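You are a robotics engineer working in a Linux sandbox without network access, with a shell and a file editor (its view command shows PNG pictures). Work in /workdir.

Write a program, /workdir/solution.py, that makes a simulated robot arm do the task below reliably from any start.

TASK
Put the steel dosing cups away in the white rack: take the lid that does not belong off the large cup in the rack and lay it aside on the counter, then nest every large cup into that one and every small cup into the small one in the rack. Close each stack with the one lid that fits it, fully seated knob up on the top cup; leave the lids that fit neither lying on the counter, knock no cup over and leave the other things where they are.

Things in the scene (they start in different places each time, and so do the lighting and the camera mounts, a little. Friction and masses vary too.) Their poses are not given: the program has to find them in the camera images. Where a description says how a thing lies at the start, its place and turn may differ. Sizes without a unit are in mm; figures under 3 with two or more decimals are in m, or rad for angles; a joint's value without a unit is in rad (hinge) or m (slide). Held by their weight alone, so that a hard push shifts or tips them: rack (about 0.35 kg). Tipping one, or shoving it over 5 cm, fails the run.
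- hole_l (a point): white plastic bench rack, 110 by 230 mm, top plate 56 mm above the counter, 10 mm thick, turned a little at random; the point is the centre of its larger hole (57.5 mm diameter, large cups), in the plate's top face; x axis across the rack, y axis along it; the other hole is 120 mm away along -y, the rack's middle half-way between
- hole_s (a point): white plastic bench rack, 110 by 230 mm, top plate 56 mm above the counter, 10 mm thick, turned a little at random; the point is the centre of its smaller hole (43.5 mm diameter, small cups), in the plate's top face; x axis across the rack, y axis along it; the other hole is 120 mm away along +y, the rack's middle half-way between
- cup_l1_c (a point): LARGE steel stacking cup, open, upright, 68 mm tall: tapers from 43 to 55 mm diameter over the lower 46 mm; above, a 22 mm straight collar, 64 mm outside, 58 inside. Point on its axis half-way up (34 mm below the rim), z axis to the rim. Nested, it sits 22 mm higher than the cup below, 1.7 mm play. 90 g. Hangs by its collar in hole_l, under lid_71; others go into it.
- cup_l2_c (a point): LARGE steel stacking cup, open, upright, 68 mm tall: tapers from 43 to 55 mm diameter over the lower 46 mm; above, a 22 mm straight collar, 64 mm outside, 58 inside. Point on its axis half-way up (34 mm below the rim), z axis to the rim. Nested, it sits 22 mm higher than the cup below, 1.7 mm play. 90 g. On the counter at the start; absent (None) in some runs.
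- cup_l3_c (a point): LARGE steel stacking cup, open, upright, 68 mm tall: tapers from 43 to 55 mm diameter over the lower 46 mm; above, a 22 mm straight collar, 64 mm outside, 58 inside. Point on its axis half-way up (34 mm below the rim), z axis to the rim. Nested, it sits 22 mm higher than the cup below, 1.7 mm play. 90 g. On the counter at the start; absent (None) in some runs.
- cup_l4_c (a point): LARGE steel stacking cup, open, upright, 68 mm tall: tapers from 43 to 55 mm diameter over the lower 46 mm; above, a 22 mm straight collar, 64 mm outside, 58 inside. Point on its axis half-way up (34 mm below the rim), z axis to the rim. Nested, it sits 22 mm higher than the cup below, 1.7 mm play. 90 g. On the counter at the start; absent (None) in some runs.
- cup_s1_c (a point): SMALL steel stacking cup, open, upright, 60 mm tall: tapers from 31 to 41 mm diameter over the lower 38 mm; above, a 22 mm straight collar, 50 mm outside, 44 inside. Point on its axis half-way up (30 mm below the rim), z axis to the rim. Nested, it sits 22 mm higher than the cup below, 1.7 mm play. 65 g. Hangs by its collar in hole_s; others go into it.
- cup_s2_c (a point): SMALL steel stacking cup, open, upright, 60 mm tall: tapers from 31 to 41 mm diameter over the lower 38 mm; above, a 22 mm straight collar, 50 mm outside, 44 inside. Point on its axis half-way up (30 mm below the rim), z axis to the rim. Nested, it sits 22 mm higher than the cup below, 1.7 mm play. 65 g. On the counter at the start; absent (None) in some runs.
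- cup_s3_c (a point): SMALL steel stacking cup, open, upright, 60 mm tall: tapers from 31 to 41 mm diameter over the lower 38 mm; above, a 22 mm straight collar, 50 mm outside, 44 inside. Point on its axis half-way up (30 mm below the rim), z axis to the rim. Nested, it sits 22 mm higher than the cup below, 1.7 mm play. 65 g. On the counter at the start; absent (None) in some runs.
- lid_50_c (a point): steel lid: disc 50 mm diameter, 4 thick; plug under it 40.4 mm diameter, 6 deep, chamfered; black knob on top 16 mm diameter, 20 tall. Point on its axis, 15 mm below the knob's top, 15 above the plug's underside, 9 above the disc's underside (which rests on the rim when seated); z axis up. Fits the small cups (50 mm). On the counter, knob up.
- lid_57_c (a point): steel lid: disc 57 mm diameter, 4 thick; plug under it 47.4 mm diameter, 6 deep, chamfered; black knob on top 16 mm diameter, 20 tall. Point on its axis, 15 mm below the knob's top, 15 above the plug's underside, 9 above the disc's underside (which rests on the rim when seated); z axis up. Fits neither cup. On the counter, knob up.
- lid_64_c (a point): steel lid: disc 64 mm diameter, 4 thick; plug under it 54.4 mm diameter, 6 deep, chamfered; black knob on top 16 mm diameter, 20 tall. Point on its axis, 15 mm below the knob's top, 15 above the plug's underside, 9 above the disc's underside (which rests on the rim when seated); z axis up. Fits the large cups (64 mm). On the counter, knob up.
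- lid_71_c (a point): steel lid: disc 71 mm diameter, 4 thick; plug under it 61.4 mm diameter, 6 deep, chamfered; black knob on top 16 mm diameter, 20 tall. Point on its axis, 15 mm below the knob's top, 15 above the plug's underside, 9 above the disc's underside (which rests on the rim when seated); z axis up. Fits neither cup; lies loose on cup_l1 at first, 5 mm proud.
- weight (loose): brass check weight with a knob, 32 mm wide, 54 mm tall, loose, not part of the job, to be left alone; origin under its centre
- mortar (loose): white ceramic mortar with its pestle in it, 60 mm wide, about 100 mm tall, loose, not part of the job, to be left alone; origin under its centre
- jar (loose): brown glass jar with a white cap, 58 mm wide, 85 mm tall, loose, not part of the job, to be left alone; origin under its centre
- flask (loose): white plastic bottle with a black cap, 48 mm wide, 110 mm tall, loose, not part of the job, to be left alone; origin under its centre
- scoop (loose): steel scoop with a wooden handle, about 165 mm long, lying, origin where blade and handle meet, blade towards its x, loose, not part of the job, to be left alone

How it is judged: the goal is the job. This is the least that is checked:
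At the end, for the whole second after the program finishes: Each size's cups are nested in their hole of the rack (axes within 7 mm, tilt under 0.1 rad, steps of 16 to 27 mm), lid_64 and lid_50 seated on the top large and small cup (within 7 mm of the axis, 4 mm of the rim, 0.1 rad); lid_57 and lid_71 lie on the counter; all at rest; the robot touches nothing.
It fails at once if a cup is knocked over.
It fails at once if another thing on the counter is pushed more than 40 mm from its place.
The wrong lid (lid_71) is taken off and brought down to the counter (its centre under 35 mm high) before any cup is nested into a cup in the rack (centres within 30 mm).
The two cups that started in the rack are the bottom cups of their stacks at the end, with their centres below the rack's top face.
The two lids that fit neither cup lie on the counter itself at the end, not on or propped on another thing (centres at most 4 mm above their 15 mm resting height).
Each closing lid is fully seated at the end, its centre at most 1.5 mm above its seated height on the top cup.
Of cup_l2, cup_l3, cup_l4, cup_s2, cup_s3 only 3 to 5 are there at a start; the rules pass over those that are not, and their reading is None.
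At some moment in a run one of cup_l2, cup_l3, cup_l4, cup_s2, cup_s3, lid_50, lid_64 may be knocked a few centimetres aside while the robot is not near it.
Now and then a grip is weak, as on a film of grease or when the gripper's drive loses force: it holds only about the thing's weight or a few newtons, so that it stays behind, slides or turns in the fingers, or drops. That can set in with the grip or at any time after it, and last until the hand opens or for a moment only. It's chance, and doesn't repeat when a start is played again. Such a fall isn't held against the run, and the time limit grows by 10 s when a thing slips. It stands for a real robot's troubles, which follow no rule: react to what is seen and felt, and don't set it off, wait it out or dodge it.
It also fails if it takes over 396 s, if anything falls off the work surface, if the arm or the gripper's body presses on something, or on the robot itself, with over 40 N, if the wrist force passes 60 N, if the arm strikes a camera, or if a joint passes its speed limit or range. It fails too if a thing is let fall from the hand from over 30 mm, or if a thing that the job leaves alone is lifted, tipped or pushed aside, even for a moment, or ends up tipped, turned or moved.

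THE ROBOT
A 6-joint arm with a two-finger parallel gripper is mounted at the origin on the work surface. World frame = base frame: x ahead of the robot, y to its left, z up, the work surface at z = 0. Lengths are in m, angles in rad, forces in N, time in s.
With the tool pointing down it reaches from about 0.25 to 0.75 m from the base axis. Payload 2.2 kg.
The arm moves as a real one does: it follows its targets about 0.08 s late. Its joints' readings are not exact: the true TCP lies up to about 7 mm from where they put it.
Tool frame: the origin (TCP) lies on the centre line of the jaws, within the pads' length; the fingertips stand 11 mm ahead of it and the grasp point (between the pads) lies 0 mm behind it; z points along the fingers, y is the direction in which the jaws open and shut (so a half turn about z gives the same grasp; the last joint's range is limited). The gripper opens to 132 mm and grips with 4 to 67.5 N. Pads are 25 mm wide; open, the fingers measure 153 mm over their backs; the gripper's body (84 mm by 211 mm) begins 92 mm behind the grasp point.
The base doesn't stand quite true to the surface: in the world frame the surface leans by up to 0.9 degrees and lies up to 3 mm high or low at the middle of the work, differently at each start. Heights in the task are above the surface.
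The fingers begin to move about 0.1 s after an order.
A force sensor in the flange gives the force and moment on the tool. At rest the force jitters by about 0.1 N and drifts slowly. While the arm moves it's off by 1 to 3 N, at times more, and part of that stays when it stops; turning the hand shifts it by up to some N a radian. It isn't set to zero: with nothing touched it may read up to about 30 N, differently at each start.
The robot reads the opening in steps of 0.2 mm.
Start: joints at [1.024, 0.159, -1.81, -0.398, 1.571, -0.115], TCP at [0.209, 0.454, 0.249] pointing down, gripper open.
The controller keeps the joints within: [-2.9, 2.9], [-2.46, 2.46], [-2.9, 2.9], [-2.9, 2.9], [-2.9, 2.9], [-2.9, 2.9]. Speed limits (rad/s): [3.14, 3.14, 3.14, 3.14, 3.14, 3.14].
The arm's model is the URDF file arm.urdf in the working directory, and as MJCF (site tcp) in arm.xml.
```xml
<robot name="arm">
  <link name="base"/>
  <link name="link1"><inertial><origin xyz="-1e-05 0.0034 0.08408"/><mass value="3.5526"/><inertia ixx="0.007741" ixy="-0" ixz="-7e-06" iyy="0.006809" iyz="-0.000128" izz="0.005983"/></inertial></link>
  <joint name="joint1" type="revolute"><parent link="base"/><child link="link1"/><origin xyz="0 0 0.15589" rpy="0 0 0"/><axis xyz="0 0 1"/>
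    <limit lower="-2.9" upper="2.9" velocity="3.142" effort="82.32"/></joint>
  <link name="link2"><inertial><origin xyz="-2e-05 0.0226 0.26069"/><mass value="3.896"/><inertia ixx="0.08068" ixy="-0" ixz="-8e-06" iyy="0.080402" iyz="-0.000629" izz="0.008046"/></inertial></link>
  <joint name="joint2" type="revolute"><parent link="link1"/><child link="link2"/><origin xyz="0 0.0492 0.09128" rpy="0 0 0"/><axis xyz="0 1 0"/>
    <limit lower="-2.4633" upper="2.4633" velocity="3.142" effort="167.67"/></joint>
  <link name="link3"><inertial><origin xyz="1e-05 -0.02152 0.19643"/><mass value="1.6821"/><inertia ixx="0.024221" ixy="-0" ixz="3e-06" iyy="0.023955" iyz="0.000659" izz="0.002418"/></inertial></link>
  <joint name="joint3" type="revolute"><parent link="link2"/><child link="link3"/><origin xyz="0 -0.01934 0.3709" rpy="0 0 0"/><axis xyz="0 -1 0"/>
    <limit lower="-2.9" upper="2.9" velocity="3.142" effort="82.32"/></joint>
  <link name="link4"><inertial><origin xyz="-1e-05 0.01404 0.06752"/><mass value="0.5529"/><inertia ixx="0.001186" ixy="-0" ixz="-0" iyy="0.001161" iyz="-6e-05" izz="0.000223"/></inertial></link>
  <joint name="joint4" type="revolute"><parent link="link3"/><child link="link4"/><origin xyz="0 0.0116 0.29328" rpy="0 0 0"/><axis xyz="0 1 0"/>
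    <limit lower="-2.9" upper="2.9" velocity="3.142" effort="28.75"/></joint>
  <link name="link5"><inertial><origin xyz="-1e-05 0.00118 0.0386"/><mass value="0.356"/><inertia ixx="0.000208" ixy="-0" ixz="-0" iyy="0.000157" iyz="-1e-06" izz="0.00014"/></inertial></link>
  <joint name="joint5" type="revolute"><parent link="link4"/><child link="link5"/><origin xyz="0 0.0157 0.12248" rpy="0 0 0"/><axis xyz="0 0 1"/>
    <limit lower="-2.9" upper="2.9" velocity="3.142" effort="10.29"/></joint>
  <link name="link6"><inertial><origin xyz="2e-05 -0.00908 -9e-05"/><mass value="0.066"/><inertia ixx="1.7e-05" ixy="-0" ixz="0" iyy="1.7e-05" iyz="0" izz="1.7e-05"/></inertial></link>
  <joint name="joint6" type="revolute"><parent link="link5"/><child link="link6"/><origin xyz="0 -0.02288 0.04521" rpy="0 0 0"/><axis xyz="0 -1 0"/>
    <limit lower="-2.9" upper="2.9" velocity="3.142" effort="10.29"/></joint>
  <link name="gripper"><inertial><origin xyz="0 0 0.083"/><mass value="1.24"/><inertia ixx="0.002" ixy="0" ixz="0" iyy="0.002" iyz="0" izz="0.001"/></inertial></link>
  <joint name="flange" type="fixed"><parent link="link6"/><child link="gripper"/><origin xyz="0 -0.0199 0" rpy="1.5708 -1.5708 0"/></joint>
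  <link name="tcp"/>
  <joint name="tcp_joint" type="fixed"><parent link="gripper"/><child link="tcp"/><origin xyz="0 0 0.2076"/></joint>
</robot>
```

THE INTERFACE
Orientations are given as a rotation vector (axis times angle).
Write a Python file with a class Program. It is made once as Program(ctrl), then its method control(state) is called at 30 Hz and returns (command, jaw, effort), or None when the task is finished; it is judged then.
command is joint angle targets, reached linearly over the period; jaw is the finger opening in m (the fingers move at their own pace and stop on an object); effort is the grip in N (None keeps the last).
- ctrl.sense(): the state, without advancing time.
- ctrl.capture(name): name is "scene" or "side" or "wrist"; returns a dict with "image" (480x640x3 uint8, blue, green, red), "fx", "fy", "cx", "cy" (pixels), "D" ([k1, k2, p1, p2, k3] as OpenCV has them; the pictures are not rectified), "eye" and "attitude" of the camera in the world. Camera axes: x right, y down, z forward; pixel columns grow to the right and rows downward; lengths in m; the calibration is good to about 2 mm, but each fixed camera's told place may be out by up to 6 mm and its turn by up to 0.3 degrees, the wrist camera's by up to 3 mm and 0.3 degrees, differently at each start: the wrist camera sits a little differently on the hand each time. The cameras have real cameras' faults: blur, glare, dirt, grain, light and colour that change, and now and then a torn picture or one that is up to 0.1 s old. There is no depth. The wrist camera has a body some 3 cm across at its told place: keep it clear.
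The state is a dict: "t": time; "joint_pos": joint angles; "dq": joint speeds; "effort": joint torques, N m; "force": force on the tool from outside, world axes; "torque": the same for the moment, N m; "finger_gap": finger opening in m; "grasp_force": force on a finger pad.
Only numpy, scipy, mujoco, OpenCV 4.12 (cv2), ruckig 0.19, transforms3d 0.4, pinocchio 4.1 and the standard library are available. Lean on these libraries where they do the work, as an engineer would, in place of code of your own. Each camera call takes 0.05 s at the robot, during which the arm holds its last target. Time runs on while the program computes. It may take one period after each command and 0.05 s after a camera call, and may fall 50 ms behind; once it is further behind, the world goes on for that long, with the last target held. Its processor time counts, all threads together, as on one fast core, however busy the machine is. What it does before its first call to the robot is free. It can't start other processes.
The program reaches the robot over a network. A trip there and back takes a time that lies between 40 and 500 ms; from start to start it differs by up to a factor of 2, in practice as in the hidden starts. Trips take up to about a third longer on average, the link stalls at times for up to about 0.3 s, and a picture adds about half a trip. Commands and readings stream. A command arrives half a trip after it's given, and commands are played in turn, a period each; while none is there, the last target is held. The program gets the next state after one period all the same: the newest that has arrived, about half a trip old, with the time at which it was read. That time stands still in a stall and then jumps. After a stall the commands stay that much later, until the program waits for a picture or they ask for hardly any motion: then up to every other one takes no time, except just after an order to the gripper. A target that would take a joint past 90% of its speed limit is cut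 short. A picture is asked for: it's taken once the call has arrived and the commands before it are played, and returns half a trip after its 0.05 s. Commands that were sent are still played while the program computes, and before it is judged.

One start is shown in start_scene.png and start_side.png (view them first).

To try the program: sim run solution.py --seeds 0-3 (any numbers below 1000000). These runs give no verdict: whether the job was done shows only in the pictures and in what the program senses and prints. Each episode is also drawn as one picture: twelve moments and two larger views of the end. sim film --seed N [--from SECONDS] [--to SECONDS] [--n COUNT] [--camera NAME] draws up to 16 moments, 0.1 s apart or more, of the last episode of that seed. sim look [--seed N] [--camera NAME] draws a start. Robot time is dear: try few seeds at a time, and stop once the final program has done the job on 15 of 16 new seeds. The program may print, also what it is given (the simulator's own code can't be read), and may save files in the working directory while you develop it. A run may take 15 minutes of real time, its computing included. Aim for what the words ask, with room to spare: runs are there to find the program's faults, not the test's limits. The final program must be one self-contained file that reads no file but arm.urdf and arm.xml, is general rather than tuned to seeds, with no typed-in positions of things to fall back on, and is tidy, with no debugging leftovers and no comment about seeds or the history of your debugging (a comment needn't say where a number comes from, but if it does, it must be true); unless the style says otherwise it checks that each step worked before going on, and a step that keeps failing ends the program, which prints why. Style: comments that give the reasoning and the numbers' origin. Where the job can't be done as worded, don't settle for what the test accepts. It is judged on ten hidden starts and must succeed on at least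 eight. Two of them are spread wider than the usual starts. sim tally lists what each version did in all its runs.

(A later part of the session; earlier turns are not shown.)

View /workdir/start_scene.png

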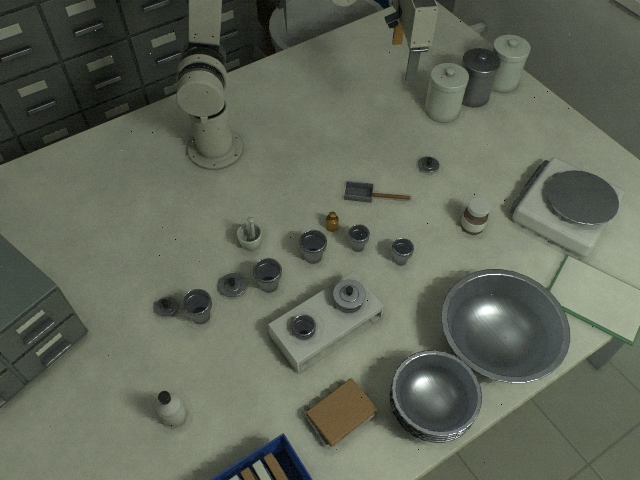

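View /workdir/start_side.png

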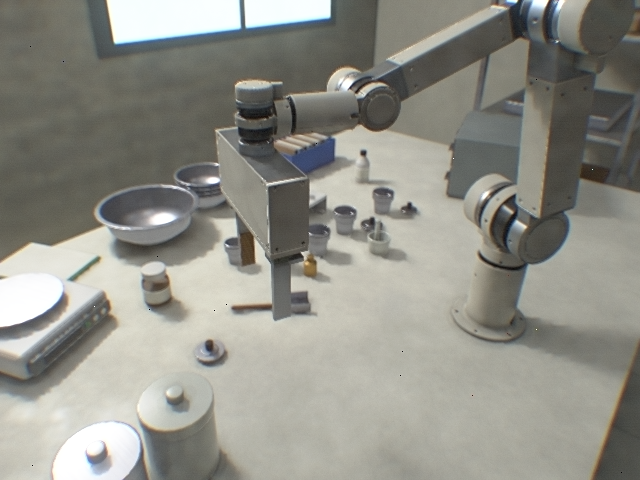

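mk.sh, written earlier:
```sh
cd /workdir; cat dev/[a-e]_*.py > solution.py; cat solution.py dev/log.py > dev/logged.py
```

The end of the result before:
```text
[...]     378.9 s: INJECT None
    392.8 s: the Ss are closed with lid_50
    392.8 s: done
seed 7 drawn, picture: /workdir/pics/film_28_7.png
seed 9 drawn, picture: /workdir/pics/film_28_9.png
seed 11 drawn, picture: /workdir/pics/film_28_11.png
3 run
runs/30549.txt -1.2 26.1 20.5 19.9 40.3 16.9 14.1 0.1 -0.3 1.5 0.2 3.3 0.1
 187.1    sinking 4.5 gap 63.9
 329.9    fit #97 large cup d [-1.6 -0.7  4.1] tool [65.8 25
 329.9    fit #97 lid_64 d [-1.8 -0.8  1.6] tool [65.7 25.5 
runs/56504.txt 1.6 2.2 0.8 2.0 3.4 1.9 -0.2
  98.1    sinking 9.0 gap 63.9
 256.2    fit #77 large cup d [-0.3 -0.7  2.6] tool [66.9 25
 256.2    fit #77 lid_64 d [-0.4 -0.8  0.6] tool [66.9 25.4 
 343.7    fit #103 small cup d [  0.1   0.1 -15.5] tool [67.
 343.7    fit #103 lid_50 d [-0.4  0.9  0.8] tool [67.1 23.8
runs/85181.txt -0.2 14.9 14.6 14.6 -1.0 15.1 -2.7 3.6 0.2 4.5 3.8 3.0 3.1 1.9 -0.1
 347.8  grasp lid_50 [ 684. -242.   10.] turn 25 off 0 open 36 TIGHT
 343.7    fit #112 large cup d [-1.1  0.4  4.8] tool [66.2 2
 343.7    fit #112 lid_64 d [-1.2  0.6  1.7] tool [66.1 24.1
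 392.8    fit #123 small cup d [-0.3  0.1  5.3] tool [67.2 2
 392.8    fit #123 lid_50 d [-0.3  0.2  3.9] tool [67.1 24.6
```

```bash
cd /workdir && sh dev/mk.sh; wc -l dev/*.py solution.py; cat dev/a_head.py dev/b_vis.py; cat dev/go dev/ed.py
```

```bash
cd /workdir && cat dev/c_map.py dev/d_arm.py
```

```bash
cd /workdir && head -c 29000 dev/e_task.py
```

```bash
cd /workdir && tail -c +29001 dev/e_task.py; cat dev/log.py dev/inj.py
```

```text
   148 dev/a_head.py
   328 dev/b_vis.py
   394 dev/c_map.py
    17 dev/cal.py
    20 dev/cups.py
   159 dev/d_arm.py
   463 dev/e_task.py
     9 dev/ed.py
    30 dev/inj.py
  1578 dev/injected.py
    56 dev/log.py
  1548 dev/logged.py
    17 dev/maps.py
     8 dev/mont.py
    18 dev/p0.py
    43 dev/p1.py
   123 dev/p2.py
    20 dev/rd.py
    18 dev/t1.py
    12 dev/t2.py
    28 dev/t3.py
    14 dev/t4.py
    25 dev/t5.py
    25 dev/t6.py
    23 dev/t7.py
    11 dev/top.py
    47 dev/vis0.py
   171 dev/x.py
    10 dev/y.py
    11 dev/z.py
  1492 solution.py
  6866 total
"""Nest the steel dosing cups in their rack and close each stack with its own lid.

Every cup and lid shows level circles of known size, so all seeing is done by matching
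such rings in wrist-camera pictures. A survey from many places tells the kinds apart and
maps the obstacles. Each pick and each placing is then aimed by a close look from straight
above, so that the errors of the joint readings hardly enter. Placing ends on touch, and
each step is checked by sight before the next one begins.

Units are m, rad, N and s. The arm's routines are generators that yield once per period.
"""
from dataclasses import dataclass

import cv2
import mujoco
import numpy as np
from scipy import ndimage, optimize, sparse
from scipy.sparse.csgraph import dijkstra
from scipy.spatial.transform import Rotation

cv2.setNumThreads(1)  # the time of all threads counts, so more of them gain nothing

PERIOD = 1 / 30
UP = np.array([0.0, 0.0, 1.0])

# The hand, from the task's description; all measured from the TCP.
OPEN = 0.132
TIP = 0.011
FINGER_HALF_WIDTH = 0.0125
FINGER_THICKNESS = 0.0105  # (153 - 132) / 2 mm
BODY_HALF = (0.042, 0.1055)
BODY_BACK = 0.092
# The wrist camera's told pose, expressed in the tool frame.
MOUNT_PLACE = np.array([0.0675, 0.0247, -0.1878])
MOUNT_TURN = Rotation.from_rotvec([-0.1696, -0.1686, 1.5646]).as_matrix()

# The rack and the stacks, from the task's description.
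RACK_HALF = (0.055, 0.115)
RACK_TOP = 0.056
HOLE_SPACING = 0.120
COLLAR = 0.022
FIRST_RIM = RACK_TOP + COLLAR
PLUG = 0.006
WRONG_LID_BASE = FIRST_RIM - PLUG + 0.005  # it lies 5 mm proud


@dataclass(frozen=True)
class Kind:
    """A round thing, and the rings by which it is recognised from above."""
    name: str
    family: str
    radius: float
    height: float
    face: float       # height of the rings above the thing's underside
    rings: tuple      # (radius, look) pairs
    core: tuple       # radius and height of the middle part whose shade is tested
    shade: tuple      # limits of that part's shade, relative to the surroundings


# How a ring looks, going outward: it gets brighter, is a thin dark line, or is any edge.
RISE, LINE, EDGE = "rise", "line", "edge"


# Below, the sizes are the task's; rings and shades were measured in wrist-camera pictures.
def cup_kind(name, radius, height):
    """A cup shows the two edges of its rim, and is dark inside."""
    rings = ((radius - 0.0028, EDGE), (radius + 0.0004, EDGE))
    return Kind(name, "cup", radius, height, height, rings, (radius - 0.005, height), (0.0, 0.82))


def lid_kind(diameter_mm):
    """Every lid has a dark line at 0.587 of its radius, and its black knob in the middle."""
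    radius = diameter_mm / 2000
    rings = ((0.587 * radius, LINE), (radius, EDGE))
    return Kind(f"lid_{diameter_mm}", "lid", radius, 0.030, 0.010, rings, (0.005, 0.024), (0.0, 0.72))


def bystander_kind(name, radius, height, face, rings, shade):
    return Kind(name, "other", radius, height, face, rings, (0.8 * rings[0][0], face), shade)


LARGE = cup_kind("large cup", 0.032, 0.068)
SMALL = cup_kind("small cup", 0.025, 0.060)
LIDS = LID_50, LID_57, LID_64, LID_71 = tuple(lid_kind(d) for d in (50, 57, 64, 71))
BYSTANDERS = MORTAR, WEIGHT, JAR, FLASK = (
    bystander_kind("mortar", 0.030, 0.105, 0.042, ((0.0272, RISE), (0.0298, EDGE)), (0.3, 1.2)),
    bystander_kind("weight", 0.016, 0.054, 0.034, ((0.0162, EDGE),), (0.0, 0.72)),
    bystander_kind("jar", 0.029, 0.085, 0.085, ((0.0257, EDGE),), (0.85, 9.0)),
    bystander_kind("flask", 0.024, 0.110, 0.110, ((0.0111, RISE),), (0.0, 0.72)),
)

BITE = 0.015  # how far down a thing the fingertips go: leaves 7 mm of a collar, 5 mm of a knob free


def grip_width(kind):
    return 2 * kind.radius if kind.family == "cup" else 0.016


def hang(kind):
    """How far a held thing's underside is below the TCP."""
    return kind.height - BITE + TIP


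class Failure(Exception):
    """A step that keeps failing; it ends the program."""


def tool_down(yaw):
    """The tool's axes when it points down with its x axis (the camera's side) at yaw."""
    c, s = np.cos(yaw), np.sin(yaw)
    return np.array([[c, s, 0.0], [s, -c, 0.0], [0.0, 0.0, -1.0]])


def bearing(point):
    return np.arctan2(point[1], point[0])


def apart(a, b):
    """Level distance between two points."""
    return np.hypot(a[0] - b[0], a[1] - b[1])


def lattice(*axes):
    """All combinations of the given coordinates, one per row."""
    return np.stack(np.meshgrid(*axes, indexing="ij"), -1).reshape(-1, len(axes))


def spokes(count):
    angles = np.linspace(0, 2 * np.pi, count, endpoint=False)
    return np.stack([np.cos(angles), np.sin(angles), np.zeros(count)], -1)


def disc(radius_cells):
    size = 2 * int(round(radius_cells)) + 1
    return cv2.getStructuringElement(cv2.MORPH_ELLIPSE, (size, size))


def correlate(image, kernel):
    return cv2.filter2D(image, -1, kernel.astype(np.float32), borderType=cv2.BORDER_CONSTANT)


def climb(score, start, steps):
    """The nearby maximum of score."""
    simplex = np.vstack([start, start + steps])
    result = optimize.minimize(lambda x: -score(x), start, method="Nelder-Mead",
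                               options=dict(initial_simplex=simplex, xatol=2e-5, fatol=1e-3))
    return result.x


# ---------------------------------------------------------------------------- seeing

# Distances judged from a thing's size came out this much too long when checked by touch.
RANGE_EXCESS = 1.014


def sharp_edges(grey):
    """Gradient (along columns, along rows) that is near 1 long on any sharp edge.

    Subtracting a blurred copy removes the soft edges of shadows. Dividing by the strongest
    gradient nearby makes a faint lid count as much as a glinting rim; the 0.004 added to
    it keeps the grain down.
    """
    band = cv2.GaussianBlur(grey, (0, 0), 0.7) - cv2.GaussianBlur(grey, (0, 0), 2.0)
    du = cv2.Sobel(band, -1, 1, 0, scale=1 / 8)
    dv = cv2.Sobel(band, -1, 0, 1, scale=1 / 8)
    strongest = cv2.GaussianBlur(cv2.dilate(cv2.magnitude(du, dv), disc(2)), (0, 0), 1.0)
    return du / (strongest + 0.004), dv / (strongest + 0.004)


def thin_edges(grey):
    """Like sharp_edges, but without its side lobes, which would blur rings 3 pixels apart."""
    grey = cv2.GaussianBlur(grey, (0, 0), 0.5)
    du = cv2.Sobel(grey, -1, 1, 0, scale=1 / 8)
    dv = cv2.Sobel(grey, -1, 0, 1, scale=1 / 8)
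    strength = cv2.magnitude(du, dv) + 1e-6
    crest = cv2.morphologyEx(strength, cv2.MORPH_TOPHAT, disc(2))
    weight = crest / np.sqrt(crest * crest + 0.008 ** 2) / cv2.dilate(strength, np.ones((3, 3)))
    return du * weight, dv * weight


def fit_circle(points, chosen):
    """The circle through the chosen points: centre, radius, and which of all points lie on it."""
    terms = np.column_stack([2 * points, np.ones(len(points))])
    x, y, rest = np.linalg.lstsq(terms[chosen], (points[chosen] ** 2).sum(1), rcond=None)[0]
    radius = np.sqrt(abs(rest + x * x + y * y)) + 1e-9
    on_it = points.any(1) & (abs(np.linalg.norm(points - (x, y), axis=1) - radius) < 0.0007)  # a pixel
    return np.array([x, y, 0.0]), radius, on_it


class View:
    """One wrist-camera picture, rectified, with the pose it was taken from."""

    def __init__(self, shot, gap, mount_shift):
        self.matrix = np.array([[shot["fx"], 0, shot["cx"]], [0, shot["fy"], shot["cy"]], [0, 0, 1]])
        self.colour = cv2.undistort(shot["image"], self.matrix, np.asarray(shot["D"], float))
        level = self.colour.mean(2, dtype=np.float32) + 3
        # The square root evens out the grain between dark and bright parts.
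        self.grey = np.sqrt(level / np.median(level[:340:4, ::4]))
        self.edges = cv2.merge(sharp_edges(self.grey))
        self.axes = Rotation.from_rotvec(shot["attitude"]).as_matrix()
        self.tool = self.axes @ MOUNT_TURN.T
        self.tcp = np.asarray(shot["eye"]) - self.tool @ MOUNT_PLACE
        self.gap = gap
        self.set_mount(mount_shift)

    def set_mount(self, shift):
        """Correct the camera's place on the hand and mask what the hand hides."""
        self.eye = self.from_tool(MOUNT_PLACE + shift)
        self.clear = np.zeros(self.grey.shape, np.float32)
        # In the pictures the gripper's body hides all behind x = 16 mm at its underside, and
        # the slide that carries each finger a little more.
        horizon = self.project(self.from_tool(np.array([0.017, 0, -BODY_BACK])))[1]
        self.clear[5:int(horizon), 5:-5] = 1
        for side in (-1, 1):
            for front, outward, ends in ((0.014, FINGER_THICKNESS + 0.002, (-BODY_BACK, TIP + 0.001)),
                                         (0.023, 0.045, [-BODY_BACK])):
                across = side * (self.gap / 2 + np.array([-0.001, outward]))
                self.hide(self.clear, self.from_tool(lattice((-front, front), across, ends)))

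    def from_tool(self, points):
        return points @ self.tool.T + self.tcp

    def to_tool(self, points):
        return (points - self.tcp) @ self.tool

    def project(self, points):
        rays = (points - self.eye) @ (self.axes @ self.matrix.T)
        return rays[..., :2] / rays[..., 2:]

    def hide(self, mask, corners):
        """Clear the outline of a convex body in mask."""
        if ((corners - self.eye) @ self.axes[:, 2]).min() > 0.02:
            cv2.fillConvexPoly(mask, cv2.convexHull(self.project(corners).astype(np.int32)), 0)

    @staticmethod
    def sample(image, pixels):
        return cv2.remap(image, pixels.astype(np.float32), None, cv2.INTER_LINEAR)

    def from_above(self, image, origin, shape, cell, z):
        """The image laid onto the level plane z; rows run along x, columns along y."""
        plane = np.column_stack([(0, cell, 0), (cell, 0, 0), np.append(origin, z) - self.eye])
        return cv2.warpPerspective(image, self.matrix @ self.axes.T @ plane,
                                   (int(shape[1]), int(shape[0])),
                                   flags=cv2.INTER_LINEAR | cv2.WARP_INVERSE_MAP)

    def match(self, rings, centres):
        """How well the rings show about each centre: 0 not at all, 1 perfectly."""
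        out = spokes(72)
        centres = np.atleast_2d(centres)[:, None]
        total = 0
        for radius, look in rings:
            pixels = self.project(centres + radius * out)
            normal = self.project(centres[0] + 1.01 * radius * out) - pixels[0]
            normal /= np.linalg.norm(normal, axis=-1, keepdims=True)

            def outward(offset):
                return (self.sample(self.edges, pixels + offset * normal) * normal).sum(-1)

            if look == RISE:
                response = outward(0)
            elif look == LINE:
                response = (outward(1.2) - outward(-1.2)) / 2
            else:
                response = outward(0) ** 2
            seen = self.sample(self.clear, pixels)
            total += (response * seen).mean(1) / np.maximum(seen.mean(1), 0.5)
        return total / len(rings)

    def fit_lid(self, kind, guess):
        """The centre of a lid's top face, within about 8 mm of guess, and its match.

        Height is searched along the line of sight, where only the rings' size changes.
        """
        sight = (guess - self.eye) / (guess - self.eye)[2]
        basis = np.array([(1, 0, 0), (0, 1, 0), sight])
        level = np.linspace(-0.008, 0.008, 23)
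        rings, found = kind.rings, []
        for height in np.linspace(-0.012, 0.008, 6):
            centres = guess + lattice(level, level, [height]) @ basis
            scores = self.match(rings, centres)
            found.append((centres[scores.argmax()], scores.max()))
        start = max(found, key=lambda pair: pair[1])[0]
        centre = climb(lambda point: self.match(rings, point)[0], start, basis * [[0.0004], [0.0004], [0.002]])
        # The geometric mean, so that one ring that fits by chance isn't enough.
        matches = [max(self.match([ring], centre)[0], 0.0) for ring in rings]
        return self.eye + (centre - self.eye) / RANGE_EXCESS, np.prod(matches) ** (1 / len(rings))

    def fit_cup(self, kind, guess):
        """The centre of a cup's rim, seen from straight above, and the share of its outline found.

        The rings inside a cup change with the light, but the outermost sharp edge is always
        the rim's. The circle through most such edge points gives the line of sight by its
        centre and the distance by its size.
        """
        radius = kind.radius + 0.0002  # the edge was measured to show this much outside
        out = spokes(120)
        radii = radius + np.arange(-0.012, 0.014, 0.0002)
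        pixels = self.project(guess + out[:, None] * radii[:, None])
        slope = abs(ndimage.gaussian_filter1d(self.sample(self.grey, pixels), 1.5, order=1))
        slope *= self.sample(self.clear, pixels) > 0.99
        crest = slope - ndimage.grey_opening(slope, size=(1, 21))  # drops the wide edges of shadows
        edge = (slope == ndimage.maximum_filter1d(slope, 5)) & (crest > 0.3 * np.median(crest.max(1)))

        def outermost(edges):
            return out[:, :2] * np.where(edges, radii, 0).max(1, keepdims=True)

        points = outermost(edge)
        offset, size, on_it = max((fit_circle(points, (i + step * np.arange(3)) % 120)
                                   for i in range(0, 120, 2) for step in (25, 37)), key=lambda c: c[2].sum())
        share = on_it.mean()
        # Where a shadow's edge lay further out, the rim's own edge now joins in.
        for _ in range(4):
            points = outermost(edge & (radii < (size + 0.001 + out @ offset)[:, None]))
            near = abs(np.linalg.norm(points - offset[:2], axis=1) - size) < 0.001
            offset, size, _ = fit_circle(points, near)
        return self.eye + (guess + offset - self.eye) * radius / size / RANGE_EXCESS, share

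    def best_of(self, guesses):
        """The one of the (kind, centre) guesses that fits, as a Thing; None if none does."""
        found = []
        for kind, guess in guesses:
            if kind.family == "cup":
                centre, share = self.fit_cup(kind, guess)
                rank, good = 0.0, share > 0.45
            else:  # a lid has a cup's outline too, so where a lid fits it goes first
                centre, rank = self.fit_lid(kind, guess)
                good = rank > 0.27
            # The next size of lid, or the next cup in a stack, is out by over 20 mm in height.
            if good and abs(centre[2] - guess[2]) < 0.014:
                found.append((rank - abs(centre[2] - guess[2]), Thing(kind, centre)))
        return max(found, key=lambda pair: pair[0])[1] if found else None

    def sharpness(self):
        """Strength of fine detail. Hardly any shadow's edge reaches 0.03."""
        return abs(cv2.GaussianBlur(self.grey, (0, 0), 1.0) - cv2.GaussianBlur(self.grey, (0, 0), 2.0))

    def lean(self, kind, rim):
        """The bearing at which a cup sticks out over rim, seen from straight above; else None."""
        out = spokes(72)
        band = kind.radius + np.arange(0.003, 0.013, 0.0005)
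        pixels = self.project(rim + 0.030 * UP + out[:, None] * band[:, None])
        pull = (out * (self.sample(self.sharpness(), pixels) > 0.03).any(1, keepdims=True)).mean(0)
        return bearing(pull) if np.linalg.norm(pull) > 0.15 else None

    def sinking(self, before, kind, offset):
        """How far a load has clearly slid down the fingers since the picture before.

        The camera looks at it aslant, so sinking shifts the pattern of edges along its rim.
        """
        band = kind.radius + np.arange(-0.004, 0.0011, 0.0005)
        rim = (band[:, None, None] * spokes(90)).reshape(-1, 3) + (-offset, 0, hang(kind) - kind.face)
        depths = np.arange(0, BITE, 0.0005)
        then = before.project(before.from_tool(rim))[None]
        now = self.project(self.from_tool(rim + depths[:, None, None] * UP))
        shown = (before.sample(before.clear, then) * self.sample(self.clear, now))[..., None]
        a, b = before.sample(before.edges, then) * shown, self.sample(self.edges, now) * shown
        likeness = (a * b).sum((1, 2)) / np.sqrt((a * a).sum((1, 2)) * (b * b).sum((1, 2)) + 1e-9)
        return depths[likeness.argmax()] if likeness.max() > max(0.5, likeness[0] + 0.15) else 0.0

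    def shade(self, kind, centre):
        """Grey level of a thing's middle, relative to the brighter parts around it.

        Brass can be of any brightness, so for the weight it is the ratio of blue to red.
        """
        def level(points):
            if kind is not WEIGHT:
                return self.sample(self.grey, self.project(points))
            colour = self.sample(self.colour, self.project(points)) + 3.0
            return np.sqrt(colour[..., 0] / colour[..., 2])

        radius, height = kind.core
        middle = centre + (height - kind.face) * UP
        core = middle + radius * np.array([0.3, 0.7, 1.0])[:, None, None] * spokes(16)
        around = centre + (kind.radius + 0.012) * spokes(32)[None]
        return level(core).mean() / (np.percentile(level(around), 70) + 0.01)

    def confirms(self, kind, centre):
        """Whether a thing of this kind is still within about 8 mm of centre, seen from any distance."""
        scores = ring_map([self], kind, centre[2], centre[:2] - 0.05, np.array([0.1, 0.1]))
        enough = 0.11 if kind.family == "cup" else 0.075  # recorded: true ones gave 0.15 and 0.09 or more
        return scores[21:30, 21:30].max() > enough and self.shade(kind, centre) < 0.85

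    def shows(self, kind, centre):
        """The share of a thing's outline that is in the picture and not behind the hand."""
        return self.sample(self.clear, self.project(centre + kind.radius * spokes(24))[None]).mean()


def find_mount_shift(views):
    """Where the camera truly sits on the hand, from where the open fingers show.

    The median over a survey wipes out the background. The pads' inner edges give the
    sideways place and the distance, the fingers' front edges the third direction. Blue is
    used because the orange pads are nearly black in it.
    """
    view = views[0]
    blue = np.median([v.colour[..., 0] / (np.median(v.colour[240:340, :, 0]) + 1) for v in views], 0)
    blue = cv2.GaussianBlur(blue.astype(np.float32), (0, 0), 0.8)
    half = view.gap / 2
    pad_end = TIP - 0.0013  # with this the shifts found in recorded starts average to zero
    inside, outside = [], []
    for side in (-1, 1):
        pad = lattice(np.linspace(-0.009, 0.009, 12), [side * half], [pad_end])
        front = lattice([FINGER_HALF_WIDTH], side * (half + np.linspace(0.005, 0.009, 12)), [TIP])
        for points, normal in ((pad, (0, -side, 0)), (front, (1, 0, 0))):
            inside.append(points - 0.0005 * np.array(normal))
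            outside.append(points + 0.0005 * np.array(normal))

    def contrast(shifts):
        shifts = np.atleast_2d(shifts)[:, None]
        bright, dark = (view.sample(blue, view.project(view.from_tool(np.vstack(p) - shifts)))
                        for p in (outside, inside))
        return (bright - dark).mean(1)

    steps = np.arange(-0.0045, 0.0046, 0.0005)  # 3 mm, and 0.3 degrees over 0.2 m
    shifts = lattice(steps, steps, steps)
    return climb(lambda s: contrast(s)[0], shifts[contrast(shifts).argmax()], 0.0003 * np.eye(3))


MAP_ORIGIN = np.array([0.10, -0.60])
MAP_SIZE = np.array([0.75, 1.25])
MAP_CELL = 0.002


def ring_map(views, kind, z, origin=MAP_ORIGIN, size=MAP_SIZE):
    """For each map cell: the mean match of kind's rings at height z.

    Only at a thing's true height do its rings fall on the same cell in all views; that tells
    apart kinds which look equally big from one place.
    """
    cell = 0.001  # about one pixel from the survey's height
    span = int(kind.radius / cell) + 3
    rows, cols = np.mgrid[-span:span + 1, -span:span + 1]
    distance, angle = np.hypot(rows, cols), np.arctan2(rows, cols)

    def circle(radius, offset=0.0):
        weights = np.exp(-0.5 * ((distance - radius / cell - offset) / 0.5) ** 2)
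        return weights / weights.sum()

    signed, unsigned = np.zeros((2,) + distance.shape)
    for radius, look in kind.rings:
        if look == RISE:
            signed += circle(radius)
        elif look == LINE:
            signed += (circle(radius, 1.2) - circle(radius, -1.2)) / 2
        else:
            unsigned += circle(radius)

    shape = np.round(size / cell).astype(int)
    total, count = np.zeros((2, *shape), np.float32)
    for view in views:
        rays = lattice((0, 640), (0, 348), [1]) @ np.linalg.inv(view.matrix).T @ view.axes.T
        corners = view.eye + rays * (z - view.eye[2]) / rays[:, 2:]
        cells = np.clip((corners[:, :2] - origin) / cell, 0, shape).astype(int)
        low, high = cells.min(0), cells.max(0)
        if (high - low).min() <= 2 * span:
            continue
        grey, clear = (view.from_above(image, origin + low * cell, high - low, cell, z)
                       for image in (view.grey, view.clear))
        score = 0
        if signed.any():
            du, dv = (part * clear for part in sharp_edges(grey))
            score += correlate(du, signed * np.cos(angle)) + correlate(dv, signed * np.sin(angle))
        if unsigned.any():
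            du, dv = (part * clear for part in thin_edges(grey))
            score += (correlate(du * du - dv * dv, unsigned * np.cos(2 * angle))
                      + correlate(2 * du * dv, unsigned * np.sin(2 * angle)))
        seen = cv2.blur(clear, distance.shape)
        window = np.s_[low[0]:high[0], low[1]:high[1]]
        # The views disagree by a few mm, so each gives its best within 2 to 3 mm.
        total[window] += cv2.dilate(score, disc(0.0028 / cell)) * (seen > 0.7)
        count[window] += seen * (seen > 0.7)
    # A lone sighting says nothing about height, so it counts for about half.
    mean = cv2.GaussianBlur(total / (np.maximum(count, 1.8) + 0.3), (0, 0), 0.001 / cell) / len(kind.rings)
    step = round(MAP_CELL / cell)
    return mean[::step, ::step]


cd /workdir; mkdir -p old2; mv runs/* old2/ 2>/dev/null; sim run ${2:-dev/logged.py} --seeds $1 | sed 's/large cup/L/g;s/small cup/S/g'
for f in runs/*.txt; do echo $f $(grep -h "  lower" $f | awk '{printf "%s ",$3}'); grep -E "TIGHT|off -?[48]|sinking [1-9]" $f; grep -B2 "closed" $f | grep fit|cut -c1-60; done
def sub(f,*pairs):
    s=open(f).read()
    for a,b in zip(pairs[::2],pairs[1::2]):
        assert s.count(a)>=1,(f,a)
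        s=s.replace(a,b)
    open(f,'w').write(s)
A,B,C,D,T=['dev/'+n+'.py' for n in('a_head','b_vis','c_map','d_arm','e_task')]
def cut(f,a,b,new):
    s=open(f).read();i=s.index(a);j=s.index(b,i);open(f,'w').write(s[:i]+new+s[j:])
```

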